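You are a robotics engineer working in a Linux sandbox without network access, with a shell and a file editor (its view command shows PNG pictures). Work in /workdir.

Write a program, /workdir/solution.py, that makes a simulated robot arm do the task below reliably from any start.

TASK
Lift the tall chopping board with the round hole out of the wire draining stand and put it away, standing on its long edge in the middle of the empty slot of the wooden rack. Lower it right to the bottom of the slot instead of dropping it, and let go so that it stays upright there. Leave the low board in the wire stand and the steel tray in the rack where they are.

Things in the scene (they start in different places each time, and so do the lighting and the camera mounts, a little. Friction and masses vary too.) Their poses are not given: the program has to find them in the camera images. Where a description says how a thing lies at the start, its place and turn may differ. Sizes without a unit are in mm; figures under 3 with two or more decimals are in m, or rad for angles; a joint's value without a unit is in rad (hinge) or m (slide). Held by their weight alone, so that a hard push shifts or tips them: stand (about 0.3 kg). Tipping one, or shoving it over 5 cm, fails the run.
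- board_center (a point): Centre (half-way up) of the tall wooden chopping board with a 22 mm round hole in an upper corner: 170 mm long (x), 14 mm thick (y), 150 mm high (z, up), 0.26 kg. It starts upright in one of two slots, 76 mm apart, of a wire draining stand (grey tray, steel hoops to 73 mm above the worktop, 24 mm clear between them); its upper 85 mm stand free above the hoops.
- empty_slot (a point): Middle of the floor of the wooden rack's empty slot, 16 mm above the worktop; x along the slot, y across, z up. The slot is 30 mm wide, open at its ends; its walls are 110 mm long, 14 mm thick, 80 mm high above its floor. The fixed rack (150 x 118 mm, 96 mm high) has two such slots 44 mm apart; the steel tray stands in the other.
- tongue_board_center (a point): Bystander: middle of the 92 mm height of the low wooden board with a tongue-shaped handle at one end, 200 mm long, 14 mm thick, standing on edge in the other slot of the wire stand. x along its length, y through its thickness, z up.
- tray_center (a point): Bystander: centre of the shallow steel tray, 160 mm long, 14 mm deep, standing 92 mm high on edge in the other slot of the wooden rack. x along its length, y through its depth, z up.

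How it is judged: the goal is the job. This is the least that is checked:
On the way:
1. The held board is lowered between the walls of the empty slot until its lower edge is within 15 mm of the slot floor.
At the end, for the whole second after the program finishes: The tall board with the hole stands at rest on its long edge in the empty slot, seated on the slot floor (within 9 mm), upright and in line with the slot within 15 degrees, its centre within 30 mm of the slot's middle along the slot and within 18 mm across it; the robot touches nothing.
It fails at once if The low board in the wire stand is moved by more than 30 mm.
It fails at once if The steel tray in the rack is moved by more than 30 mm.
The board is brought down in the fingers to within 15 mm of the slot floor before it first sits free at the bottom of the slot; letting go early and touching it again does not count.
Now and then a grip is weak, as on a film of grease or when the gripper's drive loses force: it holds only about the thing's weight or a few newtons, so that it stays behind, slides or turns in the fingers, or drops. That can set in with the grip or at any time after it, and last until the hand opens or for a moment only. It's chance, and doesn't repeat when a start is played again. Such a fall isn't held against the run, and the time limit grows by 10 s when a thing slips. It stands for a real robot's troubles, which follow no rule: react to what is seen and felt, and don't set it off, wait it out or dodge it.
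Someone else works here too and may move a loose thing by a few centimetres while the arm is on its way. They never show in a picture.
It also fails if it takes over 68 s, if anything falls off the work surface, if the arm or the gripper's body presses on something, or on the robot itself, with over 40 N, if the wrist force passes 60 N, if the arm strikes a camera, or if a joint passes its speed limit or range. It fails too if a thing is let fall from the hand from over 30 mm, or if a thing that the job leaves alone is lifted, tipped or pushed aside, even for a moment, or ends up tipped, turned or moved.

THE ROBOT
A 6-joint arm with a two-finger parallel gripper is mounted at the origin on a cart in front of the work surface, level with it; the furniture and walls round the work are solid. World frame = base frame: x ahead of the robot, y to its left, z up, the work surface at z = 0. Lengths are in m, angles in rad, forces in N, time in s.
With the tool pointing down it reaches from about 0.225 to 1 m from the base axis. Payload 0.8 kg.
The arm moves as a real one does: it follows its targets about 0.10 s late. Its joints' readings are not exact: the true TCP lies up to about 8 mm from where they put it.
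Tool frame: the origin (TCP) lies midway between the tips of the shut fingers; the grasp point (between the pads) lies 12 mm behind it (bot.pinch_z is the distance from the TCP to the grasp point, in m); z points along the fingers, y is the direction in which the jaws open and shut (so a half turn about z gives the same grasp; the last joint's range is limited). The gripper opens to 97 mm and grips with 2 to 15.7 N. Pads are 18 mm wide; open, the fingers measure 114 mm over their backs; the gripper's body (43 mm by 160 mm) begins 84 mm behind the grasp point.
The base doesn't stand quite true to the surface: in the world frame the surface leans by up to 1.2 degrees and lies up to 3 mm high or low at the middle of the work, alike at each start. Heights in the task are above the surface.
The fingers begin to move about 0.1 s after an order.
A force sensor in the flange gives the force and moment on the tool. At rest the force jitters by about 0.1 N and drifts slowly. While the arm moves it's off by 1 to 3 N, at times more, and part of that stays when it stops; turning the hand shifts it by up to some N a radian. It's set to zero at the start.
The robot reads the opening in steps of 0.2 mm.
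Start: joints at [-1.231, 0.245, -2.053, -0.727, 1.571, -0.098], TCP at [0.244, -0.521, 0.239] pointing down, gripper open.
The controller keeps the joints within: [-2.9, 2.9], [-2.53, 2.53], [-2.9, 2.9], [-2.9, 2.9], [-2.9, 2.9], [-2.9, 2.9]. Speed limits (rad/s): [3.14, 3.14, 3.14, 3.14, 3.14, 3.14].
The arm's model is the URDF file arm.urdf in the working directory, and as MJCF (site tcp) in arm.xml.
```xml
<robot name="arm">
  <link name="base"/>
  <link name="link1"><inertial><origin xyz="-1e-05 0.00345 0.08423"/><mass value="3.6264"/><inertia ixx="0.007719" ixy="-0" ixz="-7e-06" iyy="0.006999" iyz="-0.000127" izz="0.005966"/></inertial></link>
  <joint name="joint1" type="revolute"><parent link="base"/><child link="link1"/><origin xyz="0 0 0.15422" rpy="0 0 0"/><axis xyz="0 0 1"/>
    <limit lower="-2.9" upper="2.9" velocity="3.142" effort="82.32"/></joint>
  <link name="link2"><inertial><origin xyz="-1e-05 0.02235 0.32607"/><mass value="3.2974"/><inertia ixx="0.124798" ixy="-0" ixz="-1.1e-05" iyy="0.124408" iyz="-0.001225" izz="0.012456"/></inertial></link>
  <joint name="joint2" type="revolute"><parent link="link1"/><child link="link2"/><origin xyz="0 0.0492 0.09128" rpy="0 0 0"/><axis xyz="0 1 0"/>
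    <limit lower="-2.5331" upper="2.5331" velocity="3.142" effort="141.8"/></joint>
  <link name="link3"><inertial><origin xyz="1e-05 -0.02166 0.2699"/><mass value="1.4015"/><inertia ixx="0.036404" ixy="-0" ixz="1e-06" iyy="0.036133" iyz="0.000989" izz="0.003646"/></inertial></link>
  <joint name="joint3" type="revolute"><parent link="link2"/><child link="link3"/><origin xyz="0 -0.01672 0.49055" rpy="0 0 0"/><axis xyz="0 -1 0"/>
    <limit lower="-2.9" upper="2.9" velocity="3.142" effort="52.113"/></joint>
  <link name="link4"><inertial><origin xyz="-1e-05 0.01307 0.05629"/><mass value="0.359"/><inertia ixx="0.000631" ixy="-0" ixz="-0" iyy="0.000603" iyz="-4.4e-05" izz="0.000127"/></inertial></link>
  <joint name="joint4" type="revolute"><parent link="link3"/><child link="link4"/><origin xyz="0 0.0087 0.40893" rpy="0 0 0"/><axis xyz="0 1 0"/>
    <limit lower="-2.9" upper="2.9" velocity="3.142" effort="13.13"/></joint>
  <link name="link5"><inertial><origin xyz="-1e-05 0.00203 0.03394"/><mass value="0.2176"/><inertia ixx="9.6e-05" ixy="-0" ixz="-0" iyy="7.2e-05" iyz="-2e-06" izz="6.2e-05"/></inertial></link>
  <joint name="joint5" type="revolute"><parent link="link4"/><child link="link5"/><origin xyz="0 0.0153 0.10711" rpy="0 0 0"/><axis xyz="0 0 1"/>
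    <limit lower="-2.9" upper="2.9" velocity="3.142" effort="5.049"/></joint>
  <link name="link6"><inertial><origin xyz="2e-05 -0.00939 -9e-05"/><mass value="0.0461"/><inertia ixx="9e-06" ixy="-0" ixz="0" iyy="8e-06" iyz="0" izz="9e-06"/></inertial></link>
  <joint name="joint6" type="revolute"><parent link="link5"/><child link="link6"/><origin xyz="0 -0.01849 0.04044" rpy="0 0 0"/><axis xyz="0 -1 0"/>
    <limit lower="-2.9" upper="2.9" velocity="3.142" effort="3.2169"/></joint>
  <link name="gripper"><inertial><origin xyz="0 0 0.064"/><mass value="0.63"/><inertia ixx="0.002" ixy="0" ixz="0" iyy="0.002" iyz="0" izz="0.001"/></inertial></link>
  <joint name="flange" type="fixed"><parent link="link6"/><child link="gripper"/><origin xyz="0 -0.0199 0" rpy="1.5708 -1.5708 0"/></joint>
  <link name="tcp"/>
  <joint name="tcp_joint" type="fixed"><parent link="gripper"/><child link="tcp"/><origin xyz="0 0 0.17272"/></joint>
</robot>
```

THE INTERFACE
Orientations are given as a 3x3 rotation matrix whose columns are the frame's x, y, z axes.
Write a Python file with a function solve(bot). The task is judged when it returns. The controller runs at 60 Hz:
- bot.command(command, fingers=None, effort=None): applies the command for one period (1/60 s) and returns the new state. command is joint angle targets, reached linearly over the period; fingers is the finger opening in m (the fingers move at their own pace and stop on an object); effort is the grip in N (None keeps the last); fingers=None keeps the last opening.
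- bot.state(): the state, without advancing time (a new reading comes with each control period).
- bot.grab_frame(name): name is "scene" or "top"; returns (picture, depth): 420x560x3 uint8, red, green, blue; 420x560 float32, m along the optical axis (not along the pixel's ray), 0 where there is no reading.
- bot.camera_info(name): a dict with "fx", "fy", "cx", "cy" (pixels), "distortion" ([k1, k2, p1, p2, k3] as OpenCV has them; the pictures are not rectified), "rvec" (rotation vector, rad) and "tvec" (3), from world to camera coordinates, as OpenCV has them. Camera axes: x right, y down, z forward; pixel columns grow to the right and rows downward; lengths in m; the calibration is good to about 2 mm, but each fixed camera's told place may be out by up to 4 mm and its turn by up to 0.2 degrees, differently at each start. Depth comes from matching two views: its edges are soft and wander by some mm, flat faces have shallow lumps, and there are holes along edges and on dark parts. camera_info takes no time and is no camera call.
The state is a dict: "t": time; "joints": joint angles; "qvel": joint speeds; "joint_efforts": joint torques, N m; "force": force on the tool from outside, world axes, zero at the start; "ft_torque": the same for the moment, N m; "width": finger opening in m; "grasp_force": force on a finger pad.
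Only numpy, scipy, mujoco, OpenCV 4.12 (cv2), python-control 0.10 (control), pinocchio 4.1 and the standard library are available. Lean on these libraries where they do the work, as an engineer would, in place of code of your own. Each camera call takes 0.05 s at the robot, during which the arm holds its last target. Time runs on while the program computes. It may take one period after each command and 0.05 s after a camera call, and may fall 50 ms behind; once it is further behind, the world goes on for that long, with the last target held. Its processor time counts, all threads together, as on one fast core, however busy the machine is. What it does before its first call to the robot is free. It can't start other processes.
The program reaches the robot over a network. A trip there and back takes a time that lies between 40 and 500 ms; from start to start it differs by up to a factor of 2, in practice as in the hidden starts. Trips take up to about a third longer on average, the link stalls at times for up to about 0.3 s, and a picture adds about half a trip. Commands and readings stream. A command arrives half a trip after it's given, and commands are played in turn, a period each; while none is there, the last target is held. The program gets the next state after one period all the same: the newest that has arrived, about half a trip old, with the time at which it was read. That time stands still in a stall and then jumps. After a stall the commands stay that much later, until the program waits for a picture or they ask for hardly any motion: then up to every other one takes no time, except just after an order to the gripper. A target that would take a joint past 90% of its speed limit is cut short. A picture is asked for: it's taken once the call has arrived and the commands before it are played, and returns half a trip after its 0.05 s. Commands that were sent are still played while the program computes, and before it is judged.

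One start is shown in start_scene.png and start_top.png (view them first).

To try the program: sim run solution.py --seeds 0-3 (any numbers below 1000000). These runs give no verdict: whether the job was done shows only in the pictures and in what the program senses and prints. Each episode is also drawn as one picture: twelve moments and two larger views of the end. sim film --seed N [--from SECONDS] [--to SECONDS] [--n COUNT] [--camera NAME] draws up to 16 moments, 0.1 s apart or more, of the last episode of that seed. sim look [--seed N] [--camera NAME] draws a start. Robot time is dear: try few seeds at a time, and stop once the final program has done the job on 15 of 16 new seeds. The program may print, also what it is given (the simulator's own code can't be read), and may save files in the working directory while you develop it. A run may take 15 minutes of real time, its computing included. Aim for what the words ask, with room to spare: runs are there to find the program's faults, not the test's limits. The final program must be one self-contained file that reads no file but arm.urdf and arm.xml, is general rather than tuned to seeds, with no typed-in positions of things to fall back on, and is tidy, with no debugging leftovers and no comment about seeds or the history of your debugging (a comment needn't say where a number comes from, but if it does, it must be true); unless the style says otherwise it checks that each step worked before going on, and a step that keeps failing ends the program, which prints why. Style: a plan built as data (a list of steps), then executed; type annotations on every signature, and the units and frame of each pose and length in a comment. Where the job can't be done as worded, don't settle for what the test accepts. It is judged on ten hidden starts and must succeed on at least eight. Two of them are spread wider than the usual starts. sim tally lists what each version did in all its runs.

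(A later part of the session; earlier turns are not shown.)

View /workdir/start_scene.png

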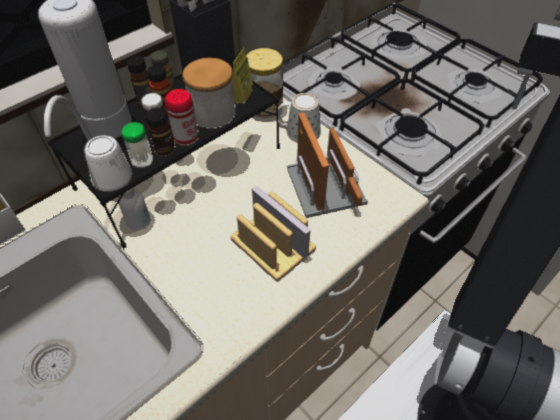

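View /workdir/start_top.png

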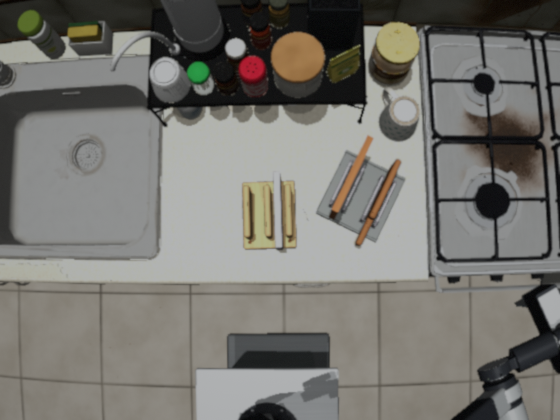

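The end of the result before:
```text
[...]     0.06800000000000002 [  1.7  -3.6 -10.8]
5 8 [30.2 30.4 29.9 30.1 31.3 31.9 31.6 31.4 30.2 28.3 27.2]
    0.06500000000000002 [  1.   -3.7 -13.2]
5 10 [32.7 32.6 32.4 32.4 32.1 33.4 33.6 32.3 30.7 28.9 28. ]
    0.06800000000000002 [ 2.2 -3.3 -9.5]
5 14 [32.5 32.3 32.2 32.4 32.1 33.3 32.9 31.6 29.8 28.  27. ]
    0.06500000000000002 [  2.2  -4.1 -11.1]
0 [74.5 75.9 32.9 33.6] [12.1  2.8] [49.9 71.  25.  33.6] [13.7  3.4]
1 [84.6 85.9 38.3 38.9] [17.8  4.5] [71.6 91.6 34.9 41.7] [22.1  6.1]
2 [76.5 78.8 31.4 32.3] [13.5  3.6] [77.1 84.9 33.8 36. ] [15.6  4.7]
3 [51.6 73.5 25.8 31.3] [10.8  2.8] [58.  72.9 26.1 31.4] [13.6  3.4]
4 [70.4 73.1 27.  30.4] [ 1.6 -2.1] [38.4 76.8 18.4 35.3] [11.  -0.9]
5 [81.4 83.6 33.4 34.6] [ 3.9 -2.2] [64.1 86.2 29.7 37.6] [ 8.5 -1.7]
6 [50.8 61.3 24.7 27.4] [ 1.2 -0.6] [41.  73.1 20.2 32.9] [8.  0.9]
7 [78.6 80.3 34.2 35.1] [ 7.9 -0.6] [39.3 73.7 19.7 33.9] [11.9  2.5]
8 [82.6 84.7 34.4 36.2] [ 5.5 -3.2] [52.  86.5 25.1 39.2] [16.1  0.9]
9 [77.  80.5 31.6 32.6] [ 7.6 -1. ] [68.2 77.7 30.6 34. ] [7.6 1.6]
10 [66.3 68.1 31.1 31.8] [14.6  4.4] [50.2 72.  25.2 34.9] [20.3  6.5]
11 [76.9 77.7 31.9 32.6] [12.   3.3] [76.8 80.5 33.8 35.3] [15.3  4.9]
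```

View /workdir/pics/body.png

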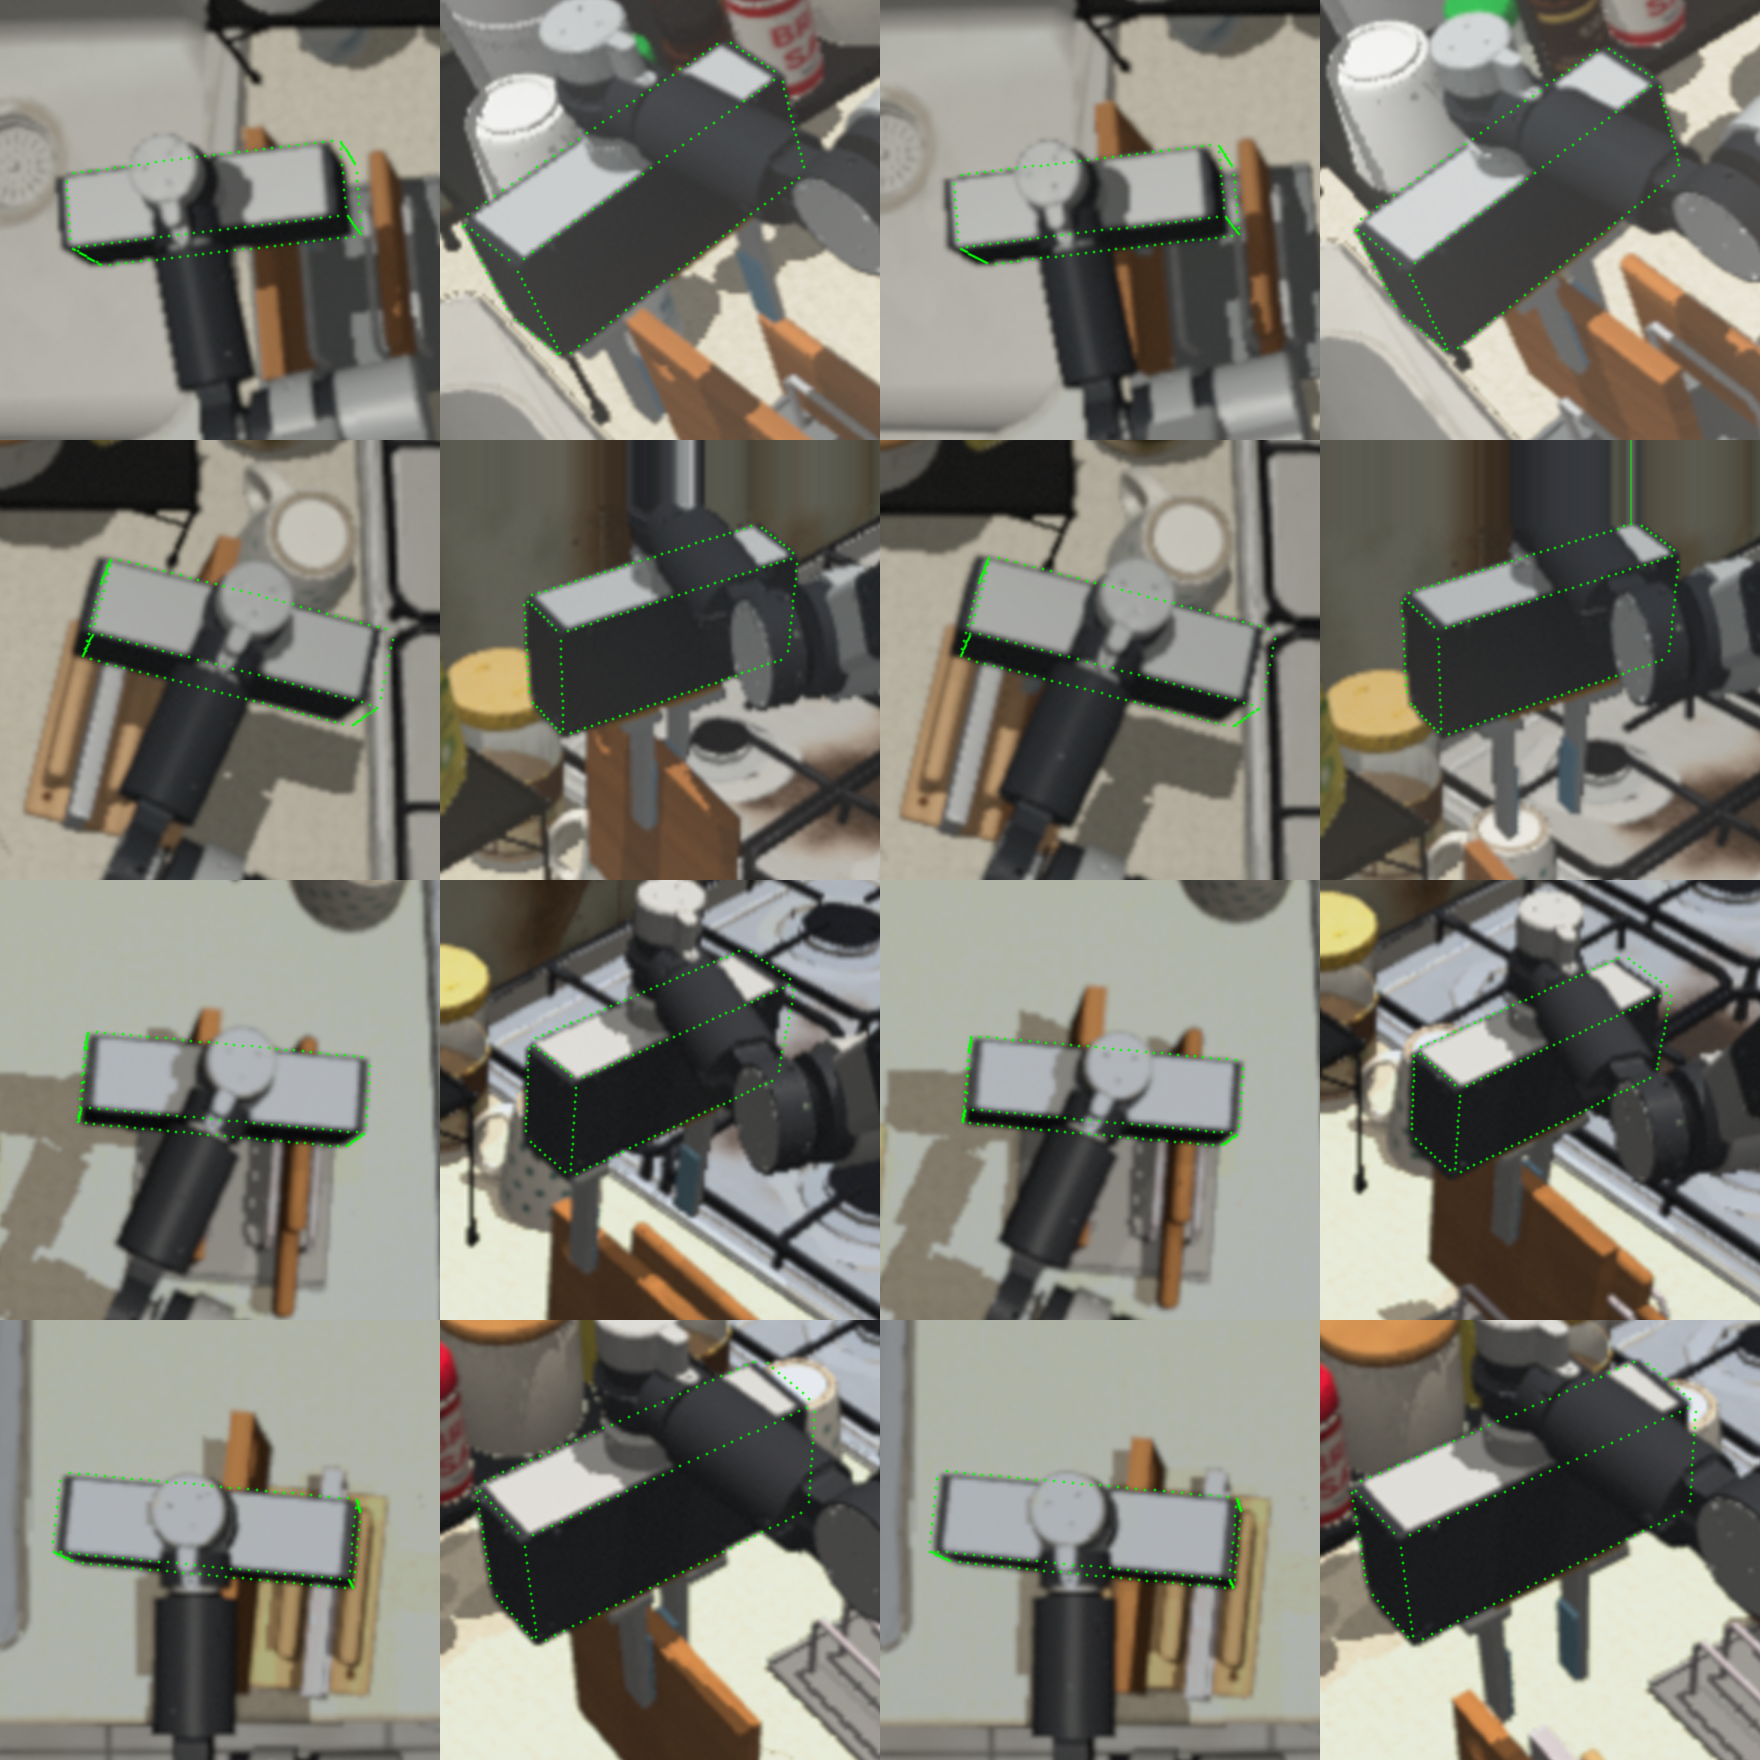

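```bash
cd /workdir; cat > solution.py <<'E'
"""Move the tall chopping board from the wire stand into the empty slot of the wooden rack.

Lengths are in m, angles in rad, forces in N and times in s. A pose is a 4x4 matrix. Frames:
  base   the robot's own frame
  table  the base frame tilted and raised so that z = 0 is the worktop
  tool   origin at the TCP, z along the fingers, y the way the jaws open
  board  origin at its centre, x along its length, y through its thickness, z up
  rack   origin on the worktop under its middle, x along the slots, +y towards the empty slot
"""
from __future__ import annotations

from collections import deque
from dataclasses import dataclass, field
from typing import Any, Callable, Sequence

import cv2
import mujoco
import numpy as np
from numpy.linalg import inv, norm
from scipy.optimize import differential_evolution

Array = np.ndarray
Vector = Sequence[float] | Array


@dataclass(frozen=True)
class Box:
    centre: tuple[float, float, float]  # m, frame of the thing it is part of
    size: tuple[float, float, float]  # m, along that frame's axes


BOARD = Box((0, 0, 0), (0.170, 0.014, 0.150))  # m, board frame
# m, rack frame; a little undersize, because the edges are rounded
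RACK = [Box((0, y, 0.0555), (0.107, 0.012, 0.079)) for y in (-0.044, 0, 0.044)]
RACK += [Box((0, 0, 0.009), (0.148, 0.116, 0.014))]
TRAY = Box((0, -0.022, 0.062), (0.160, 0.014, 0.092))  # m, rack frame
# m, tool frame: the gripper's dark body and the light plate on top of it
HAND = [Box((0, 0, -0.1295), (0.043, 0.158, 0.068)), Box((0, 0, -0.164), (0.042, 0.149, 0.001))]

HALF_HEIGHT = BOARD.size[2] / 2  # m, from the board's centre to its long edges
SLOT_FLOOR = (0.0, 0.022, 0.016)  # m, rack frame: middle of the empty slot's floor
STAND_FLOOR = 0.008  # m, table z of the board's lower edge in the stand
OBSTACLE_TOP = 0.108  # m, table z of the tray's top, the highest thing the board passes over
CARRY_GAP = 0.028  # m, from OBSTACLE_TOP up to the carried board's lower edge
GRIP_DEPTH = 0.052  # m, from the board's top edge down to the TCP
HOVER_GAP = 0.030  # m, from the board's top edge up to the TCP before the hand comes down
TRAVEL_HEIGHT = 0.230  # m, table z of the TCP when the empty hand travels
TEST_LIFT = 0.028  # m, table z: the first lift, after which the board is still in its slot
WIDE, NARROW = 0.090, 0.044  # m, finger openings at the stand and beside the tray
GRIP_FORCE = 15.7  # N
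PERIOD = 1 / 60  # s
TIME_LIMIT = 68.0  # s
MAX_FAILURES = 4  # of any one step


class StepFailed(Exception):
    """A step's check did not pass; the message says why."""


def require(condition: bool, reason: str) -> None:
    if not condition:
        raise StepFailed(reason)


# ---------------------------------------------------------------- geometry

def pose(shift: Vector = (0, 0, 0), turn: Vector = (0, 0, 0)) -> Array:
    """Pose from a translation (m) and a rotation vector (rad), both in the parent frame."""
    result = np.eye(4)
    result[:3, :3] = cv2.Rodrigues(np.array(turn, float))[0]
    result[:3, 3] = shift
    return result


def apply(frame: Array, points: Array) -> Array:
    """Points (m) given in `frame`, expressed in that frame's parent."""
    return points @ frame[:3, :3].T + frame[:3, 3]


def turn_between(start: Array, end: Array) -> Array:
    """Rotation vector (rad, the poses' common frame) from one pose to the other."""
    return cv2.Rodrigues(end[:3, :3] @ start[:3, :3].T)[0].ravel()


def distance(a: Array, b: Array) -> float:
    """Distance (m) between the origins of two poses in a common frame."""
    return float(norm(a[:3, 3] - b[:3, 3]))


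def raised(frame: Array, height: float) -> Array:
    """A table-frame pose moved up by `height` (m)."""
    return pose((0, 0, height)) @ frame


def lowest_point(board: Array) -> float:
    """Table z (m) of the lowest corner of the board at this table-frame pose."""
    return float(board[2, 3] - np.abs(board[2, :3]) @ BOARD.size / 2)


def visible_edges(boxes: list[Box], blockers: list[Box], eye: Array) -> tuple[Array, Array]:
    """Points (m) on the box edges seen from `eye` (m), and their directions; all in the boxes' frame."""
    points, directions = [], []
    for box in boxes:
        for axis in range(3):
            along = np.linspace(-1, 1, int(box.size[axis] / 0.005) + 2)[1:-1]
            for corner in ((-1, -1), (-1, 1), (1, -1), (1, 1)):
                unit = np.insert(np.tile(corner, (len(along), 1)).astype(float), axis, along, axis=1)
                points.append(box.centre + unit * box.size / 2)
                directions.append(np.tile(np.eye(3)[axis], (len(along), 1)))
    points, directions = np.vstack(points), np.vstack(directions)
    seen = np.ones(len(points), bool)
    for box in boxes + blockers:
        half = np.array(box.size) / 2 - 2e-5
        crossings = np.stack([(box.centre + side * half - points) / (eye - points) for side in (-1, 1)])
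        enter, leave = crossings.min(0).max(1), crossings.max(0).min(1)
        seen &= (enter >= leave) | (leave <= 0)
    return points[seen], directions[seen]


# ---------------------------------------------------------------- vision

class Camera:
    def __init__(self, info: dict[str, Any]) -> None:
        self.matrix = np.array([[info["fx"], 0, info["cx"]], [0, info["fy"], info["cy"]], [0, 0, 1]])
        self.distortion = np.array(info["distortion"], float)
        self.pose = inv(pose(info["tvec"], info["rvec"]))  # base frame until levelled, then table frame
        self.depth_scale = 1.0
        pixels = np.dstack(np.meshgrid(np.arange(560.0), np.arange(420.0)))
        flat = cv2.undistortPointsIter(pixels.reshape(-1, 1, 2), self.matrix, self.distortion, None, None,
                                       (cv2.TERM_CRITERIA_COUNT, 12, 0)).reshape(pixels.shape)
        self.rays = np.dstack([flat, np.ones(pixels.shape[:2])])  # camera frame, at 1 m depth

    def project(self, points: Array) -> tuple[Array, Array]:
        """Pixels and depths (m) of table-frame points (m), for an array of any shape.

        Written out because cv2.projectPoints also computes a Jacobian, too slow for the pose searches.
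        """
        local = apply(inv(self.pose), points)
        x, y = local[..., 0] / local[..., 2], local[..., 1] / local[..., 2]
        k1, k2, p1, p2, k3 = self.distortion
        r2 = x * x + y * y
        radial = 1 + r2 * (k1 + r2 * (k2 + r2 * k3))
        bent = np.stack([x * radial + 2 * p1 * x * y + p2 * (r2 + 2 * x * x),
                         y * radial + 2 * p2 * x * y + p1 * (r2 + 2 * y * y)], -1)
        return bent * self.matrix.diagonal()[:2] + self.matrix[:2, 2], local[..., 2]


class View:
    """One picture from one camera."""

    def __init__(self, camera: Camera, picture: Array, depth: Array) -> None:
        self.camera = camera
        self.raw_depth = depth  # m, along the optical axis; 0 where unknown
        red, green, blue = cv2.split(np.log(picture.astype(np.float32) + 12))
        self.colour = cv2.merge([0.2 * (red + green + blue), 1.5 * (red - blue), 1.5 * (red - green)])
        self.wood = ((red - blue > 0.42) & (red - green > 0.17)).astype(np.float32)

    def depth_at(self, pixels: Array) -> Array:
        """Depth (m) at these pixels; 0 where unknown."""
        return sample(self.raw_depth, pixels, cv2.INTER_NEAREST) * self.camera.depth_scale

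    def cloud(self, stride: int = 1) -> Array:
        """The point (m, the frame of the camera's pose) at every `stride`-th pixel; NaN where unknown."""
        depth = self.raw_depth[::stride, ::stride, None] * self.camera.depth_scale
        return apply(self.camera.pose, self.camera.rays[::stride, ::stride] * np.where(depth > 0, depth, np.nan))


def sample(image: Array, pixels: Array, mode: int = cv2.INTER_LINEAR) -> Array:
    """The image's values at a 2-D array of pixel coordinates."""
    return cv2.remap(image, pixels.astype(np.float32), None, mode)


def best_offset(cost: Callable[[Array], Array], span: Array, generations: int) -> tuple[Array, float]:
    """Global minimum of a vectorised cost within +-span, and its negated cost."""
    result = differential_evolution(cost, np.column_stack([-span, span]), popsize=20, maxiter=generations, tol=1e-4,
                                    vectorized=True, updating="deferred", polish=False, seed=0)
    return result.x, -float(result.fun)


def level_cameras(views: list[View]) -> Array:
    """Fit the worktop, move the cameras into the table frame and return that frame's pose in the base frame."""
    slopes, centres = [], []
    for view in views:
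        points = view.cloud(3).reshape(-1, 3)  # m, base frame
        points = points[(np.abs(points[:, 2]) < 0.03) & (points[:, 0] > 0.3) & (norm(points[:, :2], axis=1) < 0.72)
                        & (np.abs(points[:, 1]) < 0.33)]
        require(len(points) > 300, "the worktop is not in view")
        design = np.column_stack([points[:, :2], np.ones(len(points))])
        inliers = np.ones(len(points), bool)
        for tolerance in (0.012, 0.008, 0.006, 0.005, 0.005):  # m
            plane = np.linalg.lstsq(design[inliers], points[inliers, 2], rcond=None)[0]
            inliers = np.abs(design @ plane - points[:, 2]) < tolerance
        slopes.append(plane[:2])
        centres.append(points[inliers].mean(0))
    slope = np.mean(slopes, 0)
    # The nearer camera has the better depth, so it sets the height.
    middle = centres[int(np.argmin([view.camera.pose[2, 3] for view in views]))]
    table = pose(middle, (slope[1], -slope[0], 0)) @ pose((-middle[0], -middle[1], 0))
    for view, centre in zip(views, centres):
        camera = view.camera
        camera.pose = inv(table) @ camera.pose
        camera.depth_scale *= camera.pose[2, 3] / (camera.pose[2, 3] - apply(inv(table), centre)[2])
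    return table


def board_outline(x: Array, y: Array) -> tuple[Array, Array]:
    """Where (m, board frame) there is board, and where air, at the height of its top edge."""
    x, y = np.abs(x), np.abs(y)
    return (x < 0.082) & (y < 0.007), (x < 0.115) & (y < 0.05) & ((x > 0.095) | (y > 0.025))


def rack_outline(x: Array, y: Array) -> tuple[Array, Array]:
    """Where (m, rack frame) there is rack or tray, and where air, at the height of the walls' tops."""
    x, from_tray = np.abs(x), np.abs(y - TRAY.centre[1])
    solid = (x < 0.052) & ((np.abs(y - 0.044) < 0.007) | (from_tray < 0.029)) | (x < 0.078) & (from_tray < 0.007)
    fringe = (x < 0.065) & (np.abs(y) < 0.062) | (x < 0.09) & (from_tray < 0.018)
    slot = (x < 0.055) & (np.abs(y - SLOT_FLOOR[1]) < 0.008)
    return solid, (x < 0.105) & (np.abs(y) < 0.085) & ~fringe | slot


def search_outline(view: View, height: float, outline: Callable[[Array, Array], tuple[Array, Array]],
                   yaw_range: float, wooden: bool) -> tuple[Array, float]:
    """Best match for an outline at `height` (m, table z), with a yaw within +-yaw_range (rad).

    Returns the table-frame pose of the point on the worktop below it, and a score of at most 1.
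    """
    cell = 0.004  # m
    grid = np.stack(np.meshgrid(np.arange(0.25, 0.8, cell), np.arange(-0.45, 0.45, cell), [height]), -1)[:, :, 0]
    pixels = view.camera.project(grid)[0]
    above = sample(view.cloud()[..., 2].astype(np.float32), pixels, cv2.INTER_NEAREST) - height  # m
    filled = np.nan_to_num(np.clip((above + 0.035) / 0.02, -1, 1))
    fitting = filled - 2 * (above > 0.04)
    if wooden:
        fitting = np.where(sample(view.wood, pixels) > 0.5, fitting, -1)
    x, y = np.meshgrid(*2 * [np.arange(-30, 31) * cell])
    best, best_score = np.eye(4), -np.inf
    for yaw in np.arange(-yaw_range, yaw_range, np.radians(5)):
        solid, air = outline(x * np.cos(yaw) + y * np.sin(yaw), y * np.cos(yaw) - x * np.sin(yaw))
        scores = (cv2.filter2D(fitting.astype(np.float32), -1, solid / solid.sum())
                  - cv2.filter2D(filled, -1, air / air.sum())) / 2
        if scores.max() > best_score:
            where = grid.reshape(-1, 3)[scores.argmax()]
            best, best_score = pose((where[0], where[1], 0), (0, 0, yaw)), float(scores.max())
    return best, best_score


def fit_edges(views: list[View], boxes: list[Box], guess: Array, span: Vector,
              blockers: Sequence[Box] = ()) -> tuple[Array, float]:
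    """Table-frame pose near `guess` that lays the boxes' edges on the pictures' edges, and a score below 1.

    span: how far to search along (m) and about (rad) the guess's own x, y and z.
    """
    step, reach = 0.25, 56  # pixels per sample across an edge; samples to either side
    free = np.flatnonzero(span)
    for shrink in (1.0, 0.2):
        profiles, gains = [], []
        for view in views:
            camera = view.camera
            points, directions = visible_edges(boxes, list(blockers), apply(inv(guess), camera.pose[:3, 3]))
            pixels, depths = camera.project(apply(guess, points))
            tangents = camera.project(apply(guess, points + 1e-3 * directions))[0] - pixels
            lengths = norm(tangents, axis=1)
            normals = tangents[:, ::-1] * (-1, 1) / lengths[:, None]
            measured = view.depth_at(pixels[None])[0]
            unhidden = (measured == 0) | (measured > depths - 0.04)
            across = np.arange(-reach - 3, reach + 4) * step
            colours = sample(view.colour, pixels[:, None] + normals[:, None] * across[:, None])
            contrast = norm(colours[:, 6:] - colours[:, :-6], axis=2)
            profiles.append((contrast / (contrast + 0.4) * (lengths / lengths.max())[:, None])[unhidden])
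            moves = [camera.project(apply(guess @ pose(e[:3], e[3:]), points))[0] - pixels
                     for e in 1e-4 * np.eye(6)[free]]
            gains.append(np.einsum("kni,ni->nk", moves, normals)[unhidden] / 1e-4 / step)
        profile, gain = np.vstack(profiles), np.vstack(gains)
        require(len(profile) > 20, "too little is in view to fit a pose")
        rows = np.arange(len(profile))[:, None]

        def cost(offsets: Array) -> Array:
            index = np.clip(np.rint(gain @ offsets).astype(int) + reach, 0, 2 * reach)
            return -profile[rows, index].mean(0)

        offset = np.zeros(6)
        offset[free], score = best_offset(cost, np.array(span)[free] * shrink, 50)
        guess = guess @ pose(offset[:3], offset[3:])
    return guess, score


def fit_board(views: list[View], guess: Array, span: Vector) -> tuple[Array, float]:
    """Table-frame pose of the board near `guess`, and the share of its faces seen as expected there.

    A wide search on depth and colour, then a narrow one on edges. span: as for fit_edges.
    """
    free = np.flatnonzero(span)
    length, thickness, height = np.array(BOARD.size) / 2
    x, z = (a.ravel() for a in np.meshgrid(np.linspace(-1, 1, 13), np.linspace(-1, 1, 11)))
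    faces = []  # m, board frame: for each view, points on the broad face turned to it
    for view in views:
        side = np.sign(apply(inv(guess), view.camera.pose[:3, 3])[1])
        faces.append(np.column_stack([x * (length - 0.003), np.full(len(x), side * (thickness - 0.002)),
                                      z * (height - 0.003)]))

    def placed(values: Array) -> Array:
        offset = np.zeros(6)
        offset[free] = values
        return guess @ pose(offset[:3], offset[3:])

    def agreement(candidates: Array) -> Array:
        total = np.zeros(len(candidates))
        for view, face in zip(views, faces):
            points = face @ candidates[:, :3, :3].transpose(0, 2, 1) + candidates[:, None, :3, 3]
            pixels, depths = view.camera.project(points)
            measured, wood = view.depth_at(pixels), sample(view.wood, pixels)
            beyond = np.where(measured > 0, measured - depths, 0.015)  # m
            hidden = np.clip(-beyond / 0.015 - 1, 0, 1)
            total += ((1 - hidden) * (wood * (1 + np.exp(-(beyond / 0.02) ** 2)) - 1)).mean(1)
        return total

    def cost(offsets: Array) -> Array:
        return -agreement(np.array([placed(values) for values in offsets.T]))

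    coarse = placed(best_offset(cost, np.array(span)[free], 25)[0])
    fine = fit_edges(views, [BOARD], coarse, np.minimum(span, (0.01, 0.006, 0.01, 0.06, 0.08, 0.06)))[0]
    return fine, float(agreement(fine[None])[0])


# ---------------------------------------------------------------- motion

class Arm:
    """Cartesian moves of the tool, in the table frame."""

    def __init__(self, bot: Any, model: mujoco.MjModel) -> None:
        self.bot = bot
        self.model, self.data = model, mujoco.MjData(model)
        self.state = bot.state()
        self.target = np.array(self.state["joints"])  # rad, last joint command
        self.table = np.eye(4)  # pose of the table frame in the base frame
        self.error = np.zeros(3)  # m, table frame: the TCP as seen minus the TCP as the joints put it
        self.recent = deque([self.state], maxlen=8)

    def tool_at(self, joints: Array) -> Array:
        """Table-frame tool pose for these joint angles (rad)."""
        self.data.qpos[:] = joints
        mujoco.mj_kinematics(self.model, self.data)
        tool = pose(self.data.site("tcp").xpos)
        tool[:3, :3] = self.data.site("tcp").xmat.reshape(3, 3)
        return pose(self.error) @ inv(self.table) @ tool

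    def tool(self) -> Array:
        """Table-frame tool pose at the newest reading."""
        return self.tool_at(self.state["joints"])

    def aim(self) -> Array:
        """Table-frame tool pose last commanded."""
        return self.tool_at(self.target)

    def force(self) -> Array:
        """Force on the tool (N, base axes), smoothed over the last readings."""
        return np.mean([state["force"] for state in self.recent], axis=0)

    def joints_for(self, tool: Array) -> Array:
        """Joint angles (rad) for a table-frame tool pose close to the last command."""
        joints, jacobian = self.target.copy(), np.zeros((6, 6))
        to_base = self.table[:3, :3]
        for _ in range(2):
            now = self.tool_at(joints)
            mujoco.mj_comPos(self.model, self.data)
            mujoco.mj_jacSite(self.model, self.data, jacobian[:3], jacobian[3:], self.model.site("tcp").id)
            miss = np.concatenate([to_base @ (tool[:3, 3] - now[:3, 3]), to_base @ turn_between(now, tool)])
            joints += np.linalg.solve(jacobian, miss)
        require(bool(np.all(np.abs(joints) < self.model.jnt_range[:, 1] - 0.03))
                and np.abs(joints - self.target).max() < 2.5 * PERIOD, "the pose is out of the arm's reach")
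        return joints

    def tick(self, opening: float | None = None) -> None:
        """Send the current joint target, and a finger opening (m) if given, for one period."""
        self.state = self.bot.command(self.target, fingers=opening, effort=GRIP_FORCE)
        self.recent.append(self.state)

    def hold(self, duration: float, opening: float | None = None) -> None:
        for _ in range(round(duration / PERIOD)):
            self.tick(opening)

    def wait_until(self, done: Callable[[], bool], timeout: float) -> bool:
        """Hold still until `done`, for at most `timeout` (s)."""
        for _ in range(round(timeout / PERIOD)):
            if done():
                return True
            self.tick()
        return done()

    def settle(self) -> None:
        """Wait for the readings to show the arm at rest at its target."""
        self.wait_until(lambda: distance(self.tool(), self.aim()) < 0.001
                        and np.abs(self.state["qvel"]).max() < 0.02, 1.2)

    def move(self, goal: Array, speed: float, stop: Callable[[], bool] = lambda: False) -> bool:
        """Go straight to a table-frame tool pose at up to `speed` (m/s); False if `stop` cut it short."""
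        start = self.aim()
        shift, turn = goal[:3, 3] - start[:3, 3], turn_between(start, goal)
        cruise = max(round(max(norm(shift) / speed, norm(turn) / 1.0) / PERIOD), 1)  # periods
        ramp = np.hanning(round((0.3 + speed) / PERIOD))
        progress = np.cumsum(np.convolve(np.ones(cruise), ramp))
        for share in progress / progress[-1]:
            if stop():
                return False
            tool = pose(start[:3, 3] + share * shift)
            tool[:3, :3] = pose(turn=share * turn)[:3, :3] @ start[:3, :3]
            self.target = self.joints_for(tool)
            self.tick()
        return True

    def descend(self, goal: Array, speed: float, limit: float, patience: float = 0.0) -> bool:
        """Move down to `goal` (table frame) unless pushed back by `limit` (N); True if something was touched.

        After a touch the arm goes back to where it was felt. patience: how long (s) to keep feeling at the goal.
        """
        rest = self.force()[2]

        def touched() -> bool:
            return self.force()[2] - rest > limit

        if self.move(goal, speed, touched) and not self.wait_until(touched, patience):
            return False
        self.move(raised(self.aim(), self.tool_at(self.recent[0]["joints"])[2, 3] - self.aim()[2, 3]), 0.05)
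        return True

    def open(self, opening: float) -> None:
        """Open the fingers to `opening` (m), the first few mm slowly so that the board is not flicked."""
        for width in np.arange(self.state["width"], min(opening, self.state["width"] + 0.006), 0.03 * PERIOD):
            self.tick(width)
        self.tick(opening)
        require(self.wait_until(lambda: abs(self.state["width"] - opening) < 0.004, 2.0), "the fingers did not open")

    def holds_board(self) -> bool:
        return abs(self.state["width"] - BOARD.size[1]) < 0.004


# ---------------------------------------------------------------- the job

@dataclass
class Job:
    bot: Any
    arm: Arm
    cameras: dict[str, Camera]
    home: Array = field(default_factory=pose)  # table frame: tool pose at the start, clear of the cameras' view
    rack: Array | None = None  # table frame
    board: Array = field(default_factory=pose)  # table frame, as last seen
    in_hand: Array = field(default_factory=pose)  # tool frame: the held board's pose
    picked_from: Array = field(default_factory=pose)  # table frame: tool pose at the grip

    def look(self) -> list[View]:
        """A picture from each camera, top first, once the arm has come to rest."""
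        self.arm.hold(0.3)
        frames = {name: self.bot.grab_frame(name) for name in self.cameras}
        self.arm.hold(len(self.arm.recent) * PERIOD)
        return [View(self.cameras[name], *frame) for name, frame in frames.items()]

    def see_hand(self, views: list[View]) -> None:
        """Correct the arm's idea of where the tool is."""
        told = self.arm.tool()
        seen, score = fit_edges(views, HAND, told, (0.014, 0.014, 0.014, 0, 0, 0.02))
        require(score > 0.15, "the hand is not seen where it should be")
        self.arm.error += seen[:3, 3] - told[:3, 3]

    def see_standing_board(self, views: list[View], reach: float) -> None:
        """Update the pose of the free-standing board, which may have been moved by up to `reach` (m)."""
        board, score = fit_board(views, self.board, (reach, reach, 0.003, 0.1, 0.01, 5 * reach))
        require(score > 0.2, "the board is not seen near where it stood")
        self.board = board

    def see_held_board(self, views: list[View]) -> float:
        """Update the board's pose in the hand; returns how far (m) its corners have shifted there."""
        require(self.arm.holds_board(), "the board slipped out of the fingers")
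        tool = self.arm.tool()
        board, score = fit_board(views, tool @ self.in_hand, (0.03, 0.004, 0.045, 0, 0.4, 0.02))
        require(score > 0.2, "the board is not seen in the hand")
        slip = inv(tool @ self.in_hand) @ board
        self.board, self.in_hand = board, inv(tool) @ board
        return float(norm(slip[[0, 2], 3]) + abs(slip[2, 0]) * BOARD.size[0] / 2)

    def grip_pose(self) -> Array:
        """Table-frame tool pose for gripping the middle of the board's top edge, with the wrist mid-range."""
        grip = self.board @ pose((0, 0, HALF_HEIGHT - GRIP_DEPTH), (np.pi, 0, 0))
        return grip if grip[:2, 0] @ grip[:2, 3] > 0 else grip @ pose(turn=(0, 0, np.pi))

    def seated_pose(self) -> Array:
        """Table-frame pose of the board standing in the middle of the slot, facing as it does now."""
        seat = raised(self.rack @ pose(SLOT_FLOOR), HALF_HEIGHT)
        return seat if seat[:3, 0] @ self.board[:3, 0] > 0 else seat @ pose(turn=(0, 0, np.pi))

    def tool_over_slot(self, gap: float) -> Array:
        """Table-frame tool pose that holds the board's lower edge `gap` (m) above the slot's floor."""
        return raised(self.seated_pose(), gap) @ inv(self.in_hand)

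    def opening(self) -> float:
        """Finger opening (m) that keeps clear of the board's neighbours."""
        return NARROW if distance(self.board, self.seated_pose()) < 0.06 else WIDE


def survey(job: Job) -> None:
    """Find the worktop and the rack, and shift the cameras so that they agree on the rack."""
    views = job.look()
    job.arm.table = job.arm.table @ level_cameras(views)
    job.home = job.arm.aim()
    guess, score = search_outline(views[0], 0.098, rack_outline, np.pi, wooden=False)
    require(score > 0.4, "the rack was not found")
    guess = fit_edges(views[:1], RACK, guess, (0.014, 0.012, 0, 0, 0, 0.12), [TRAY])[0]
    fits = [fit_edges([view], RACK, guess, (0.016, 0.014, 0, 0, 0, 0.03), [TRAY])[0] for view in views]
    require(distance(*fits) < 0.018, "the cameras disagree about the rack")
    middle = np.mean([fit[:3, 3] for fit in fits], axis=0)  # m, table frame
    for view, fit in zip(views, fits):
        view.camera.pose[:3, 3] += middle - fit[:3, 3]
    guess[:3, 3] = middle
    job.rack = fit_edges(views, RACK, guess, (0.002, 0.002, 0, 0, 0, 0.03), [TRAY])[0]


def find_board(job: Job) -> None:
    """Search the whole worktop for the standing board."""
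    views = job.look()
    foot, score = search_outline(views[0], STAND_FLOOR + 2 * HALF_HEIGHT, board_outline, np.pi / 2, wooden=True)
    require(score > 0.25, "no upright board was found")
    job.board, score = fit_board(views, raised(foot, STAND_FLOOR + HALF_HEIGHT), (0.02, 0.02, 0.012, 0.25, 0.03, 0.15))
    require(score > 0.2, "what was found does not look like the board")


def hover(job: Job) -> None:
    """Bring the open hand above the board, and follow the board if it was moved meanwhile."""
    arm = job.arm
    arm.tick(job.opening())
    for _ in range(3):
        arm.move(raised(job.grip_pose(), GRIP_DEPTH + HOVER_GAP), 0.35)
        views = job.look()
        job.see_hand(views)
        job.see_standing_board(views, 0.06)
        if distance(arm.tool(), raised(job.grip_pose(), GRIP_DEPTH + HOVER_GAP)) < 0.025:
            return
    raise StepFailed("the board keeps moving")


def straddle(job: Job) -> None:
    """Lower the open fingers on either side of the board and centre them on it."""
    arm = job.arm
    arm.move(job.grip_pose() @ pose((0, 0, -GRIP_DEPTH - 0.015)), 0.1)
    require(not arm.descend(job.grip_pose(), 0.07, 6.0), "the fingers met something on the way down")
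    views = job.look()
    job.see_hand(views)
    job.see_standing_board(views, 0.04)
    require(abs((inv(arm.tool()) @ job.grip_pose())[1, 3]) < job.opening() / 2, "the board is not between the fingers")
    arm.move(job.grip_pose(), 0.05)


def grip(job: Job) -> None:
    """Close the fingers, the last part slowly."""
    arm = job.arm
    arm.hold(0.5, 0.030)
    for width in np.arange(0.030, 0.010, -0.025 * PERIOD):
        arm.tick(width)
    arm.tick(0.0)
    firm = arm.wait_until(lambda: arm.holds_board() and arm.state["grasp_force"] > 0.6 * GRIP_FORCE, 1.5)
    job.picked_from = arm.aim()
    job.in_hand = inv(job.picked_from) @ job.board
    require(firm, f"no firm grip: {arm.state['width'] * 1000:.0f} mm, {arm.state['grasp_force']:.1f} N")


def test_lift(job: Job) -> None:
    """Lift the board a little, still within its slot, and see that it came along."""
    arm = job.arm
    arm.move(raised(job.picked_from, TEST_LIFT), 0.04)
    slip = job.see_held_board(job.look())
    if slip > 0.008 or arm.state["grasp_force"] < 0.6 * GRIP_FORCE:
        drop = lowest_point(job.board) - lowest_point(job.picked_from @ job.in_hand)
        arm.descend(job.picked_from, 0.015, 4.0)
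        raise StepFailed(f"weak grip: slid {slip * 1000:.0f} mm, {arm.state['grasp_force']:.1f} N")


def carry(job: Job) -> None:
    """Lift the board clear of everything and take it over the slot."""
    arm = job.arm
    clear = OBSTACLE_TOP + CARRY_GAP  # m, table z
    for goal, speed in ((raised(arm.aim(), clear - lowest_point(arm.aim() @ job.in_hand)), 0.15),
                        (job.tool_over_slot(clear - SLOT_FLOOR[2]), 0.25)):
        require(arm.move(goal, speed, lambda: not arm.holds_board()), "the board slipped out of the fingers")


def line_up(job: Job) -> None:
    """Look at the board in the hand and put its lower edge just above the slot's mouth."""
    job.see_held_board(job.look())
    job.arm.move(job.tool_over_slot(OBSTACLE_TOP - SLOT_FLOOR[2]), 0.08)


def lower(job: Job) -> None:
    """Lower the board between the walls, and creep the last few mm until it rests on the floor."""
    arm = job.arm
    stages = ((0.065, 0.04, 6.0, 0.0), (0.009, 0.06, 6.0, 0.0), (-0.008, 0.007, 4.0, 0.7))  # m, m/s, N, s
    for gap, speed, limit, patience in stages:
        if arm.descend(job.tool_over_slot(gap), speed, limit, patience):
            break
    job.see_held_board(job.look())
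    gap = lowest_point(job.board) - SLOT_FLOOR[2]  # m
    if gap > 0.006:
        arm.move(job.tool_over_slot(OBSTACLE_TOP + CARRY_GAP / 2 - SLOT_FLOOR[2]), 0.08)
        raise StepFailed(f"the board stopped {gap * 1000:.0f} mm above the slot's floor")


def release(job: Job) -> None:
    """Let go and draw the fingers up off the board."""
    arm = job.arm
    arm.open(NARROW)
    arm.move(raised(arm.aim(), max(TRAVEL_HEIGHT - arm.aim()[2, 3], 0)), 0.12)


def inspect(job: Job) -> None:
    """See that the board stands seated, upright and centred in the slot."""
    seat = job.seated_pose()
    job.board, score = fit_board(job.look(), seat, (0.04, 0.02, 0.015, 0.22, 0.05, 0.12))
    along, across, up = (inv(seat) @ job.board)[:3, 3]  # m, seated board's frame
    tilt = np.degrees(norm(turn_between(seat, job.board)))
    report = f"{along * 1000:.0f} mm along, {across * 1000:.0f} mm across, {up * 1000:.0f} mm up, {tilt:.0f} deg off"
    require(score > 0.15 and abs(along) < 0.02 and abs(across) < 0.015 and abs(up) < 0.008 and tilt < 13,
            f"the board is not properly in the slot: {report}")
    print(f"The board stands in the slot: {report}.")


def stand_clear(job: Job) -> None:
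    """Let go and move out of the cameras' way."""
    release(job)
    job.arm.move(job.home, 0.4)


@dataclass(frozen=True)
class Step:
    run: Callable[[Job], None]
    recover: Callable[[Job], None] | None  # what to do first when the step has failed
    resume_at: Callable[[Job], None]  # the step to go on from after that


PLAN = [
    Step(survey, None, survey),
    Step(find_board, None, find_board),
    Step(hover, stand_clear, find_board),
    Step(straddle, release, hover),
    Step(grip, release, hover),
    Step(test_lift, release, hover),
    Step(carry, stand_clear, find_board),
    Step(line_up, stand_clear, find_board),
    Step(lower, None, line_up),
    Step(release, None, release),
    Step(inspect, stand_clear, find_board),
]
MODEL = mujoco.MjModel.from_xml_path("arm.xml")


def solve(bot: Any) -> None:
    job = Job(bot, Arm(bot, MODEL), {name: Camera(bot.camera_info(name)) for name in ("top", "scene")})
    failures = [0] * len(PLAN)
    index = 0
    while index < len(PLAN):
        step = PLAN[index]
        try:
            step.run(job)
            index += 1
        except StepFailed as failure:
            failures[index] += 1
            print(f"{job.arm.state['t']:.1f} s: {step.run.__name__} failed: {failure}")
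            if failures[index] >= MAX_FAILURES:
                print(f"Giving up: {step.run.__name__} keeps failing.")
                return
            if step.recover:
                step.recover(job)
            index = [other.run for other in PLAN].index(step.resume_at)
E
cat > body2.py <<'E'
import solution as S,pickle,numpy as np,time
from solution import *
np.set_printoptions(precision=1,suppress=True,linewidth=170)
class Bot:
    def __init__(s,d): s.d=d;s.k=0
    def state(s): return s.d['frames'][max(s.k-1,0)][2]
    def command(s,*a,**k): return s.state()
    def camera_info(s,n): return s.d['info'][n]
    def grab_frame(s,n): s.k+=1;return s.d['frames'][s.k-1][3]
def mk(d):
    b=Bot(d);j=Job(b,Arm(b,MODEL),{n:Camera(b.camera_info(n)) for n in('top','scene')});return b,j
if __name__=='__main__':
  cases=[]
  for s in(0,5):
    b,j=mk(pickle.load(open(f'data/e{s}.pkl','rb')));t=time.process_time();survey(j);b.k=0;find_board(j);print(time.process_time()-t,j.board[:3,3]*1e3,turn_between(np.eye(4),j.board)*57.3)
    for k in range(2,16,2):
        V=j.look();j.arm.error[:]=0;cases.append((V,j.arm.tool()));t=time.process_time();j.see_hand(V)
        if k<8: j.see_standing_board(V,.06);j.in_hand=inv(j.arm.tool())@j.board
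        elif k<14: print('slip',j.see_held_board(V)*1e3)
        else: j.bot.k-=2;inspect(j)
        print(k,j.arm.error*1e3,j.board[:3,3]*1e3,turn_between(np.eye(4),j.board)*57.3,j.in_hand[:3,3]*1e3,'%.2f'%(time.process_time()-t))
  p=np.array([.043,.158,.068,.042,.149,.001])
  def sc(p):
    H=[Box((0,0,-.0955-p[2]/2),tuple(p[:3])),Box((0,0,-.0955-p[2]-p[5]/2),tuple(p[3:]))]
    return np.mean([fit_edges(V,H,T,(.014,.014,.014,0,0,.02))[1] for V,T in cases[::2]])
  for i in(1,4,2,0,3,1,4,2):
    c=p[i]+np.arange(-3,4)*.001;r=[]
    for v in c: q=p.copy();q[i]=v;r.append(sc(q))
    p[i]=c[np.argmax(r)];print(i,np.array(r)*1e3,p*1e3)
E
OMP_NUM_THREADS=1 OPENBLAS_NUM_THREADS=1 python3 body2.py
```

```text
0.9036027369999999 [549.1 192.9  86. ] [-0.2 -0.5  6.3]
2 [-0.   3.4  8. ] [549.6 192.6  85.8] [-0.3 -0.6  6.1] [ -0.5   3.7 111.4] 0.29
4 [-1.3  3.1  8.4] [550.4 192.7  85.1] [-0.2 -0.7  6.3] [ 1.   3.7 31.5] 0.28
6 [-1.3  3.1  8.7] [544.8 195.8  90.6] [-1.   0.2  6.1] [-4.1 -0.7 26.2] 0.29
slip 1.3832343128782816
8 [-0.9  3.5  8.4] [546.4 196.  130.1] [-0.8  0.1  6. ] [-3.1  0.3 26.8] 0.25
slip 3.617367284896749
10 [1.4 3.3 5.4] [ 567.7 -195.5  210.6] [ -0.8   0.1 -14.6] [-1.6 -0.5 29.9] 0.25
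Traceback (most recent call last):
  File "/workdir/body2.py", line 19, in <module>
    elif k<14: print('slip',j.see_held_board(V)*1e3)
                            ~~~~~~~~~~~~~~~~^^^
  File "/workdir/solution.py", line 475, in see_held_board
    require(score > 0.2, "the board is not seen in the hand")
    ~~~~~~~^^^^^^^^^^^^^^^^^^^^^^^^^^^^^^^^^^^^^^^^^^^^^^^^^^
  File "/workdir/solution.py", line 62, in require
    raise StepFailed(reason)
solution.StepFailed: the board is not seen in the hand
```

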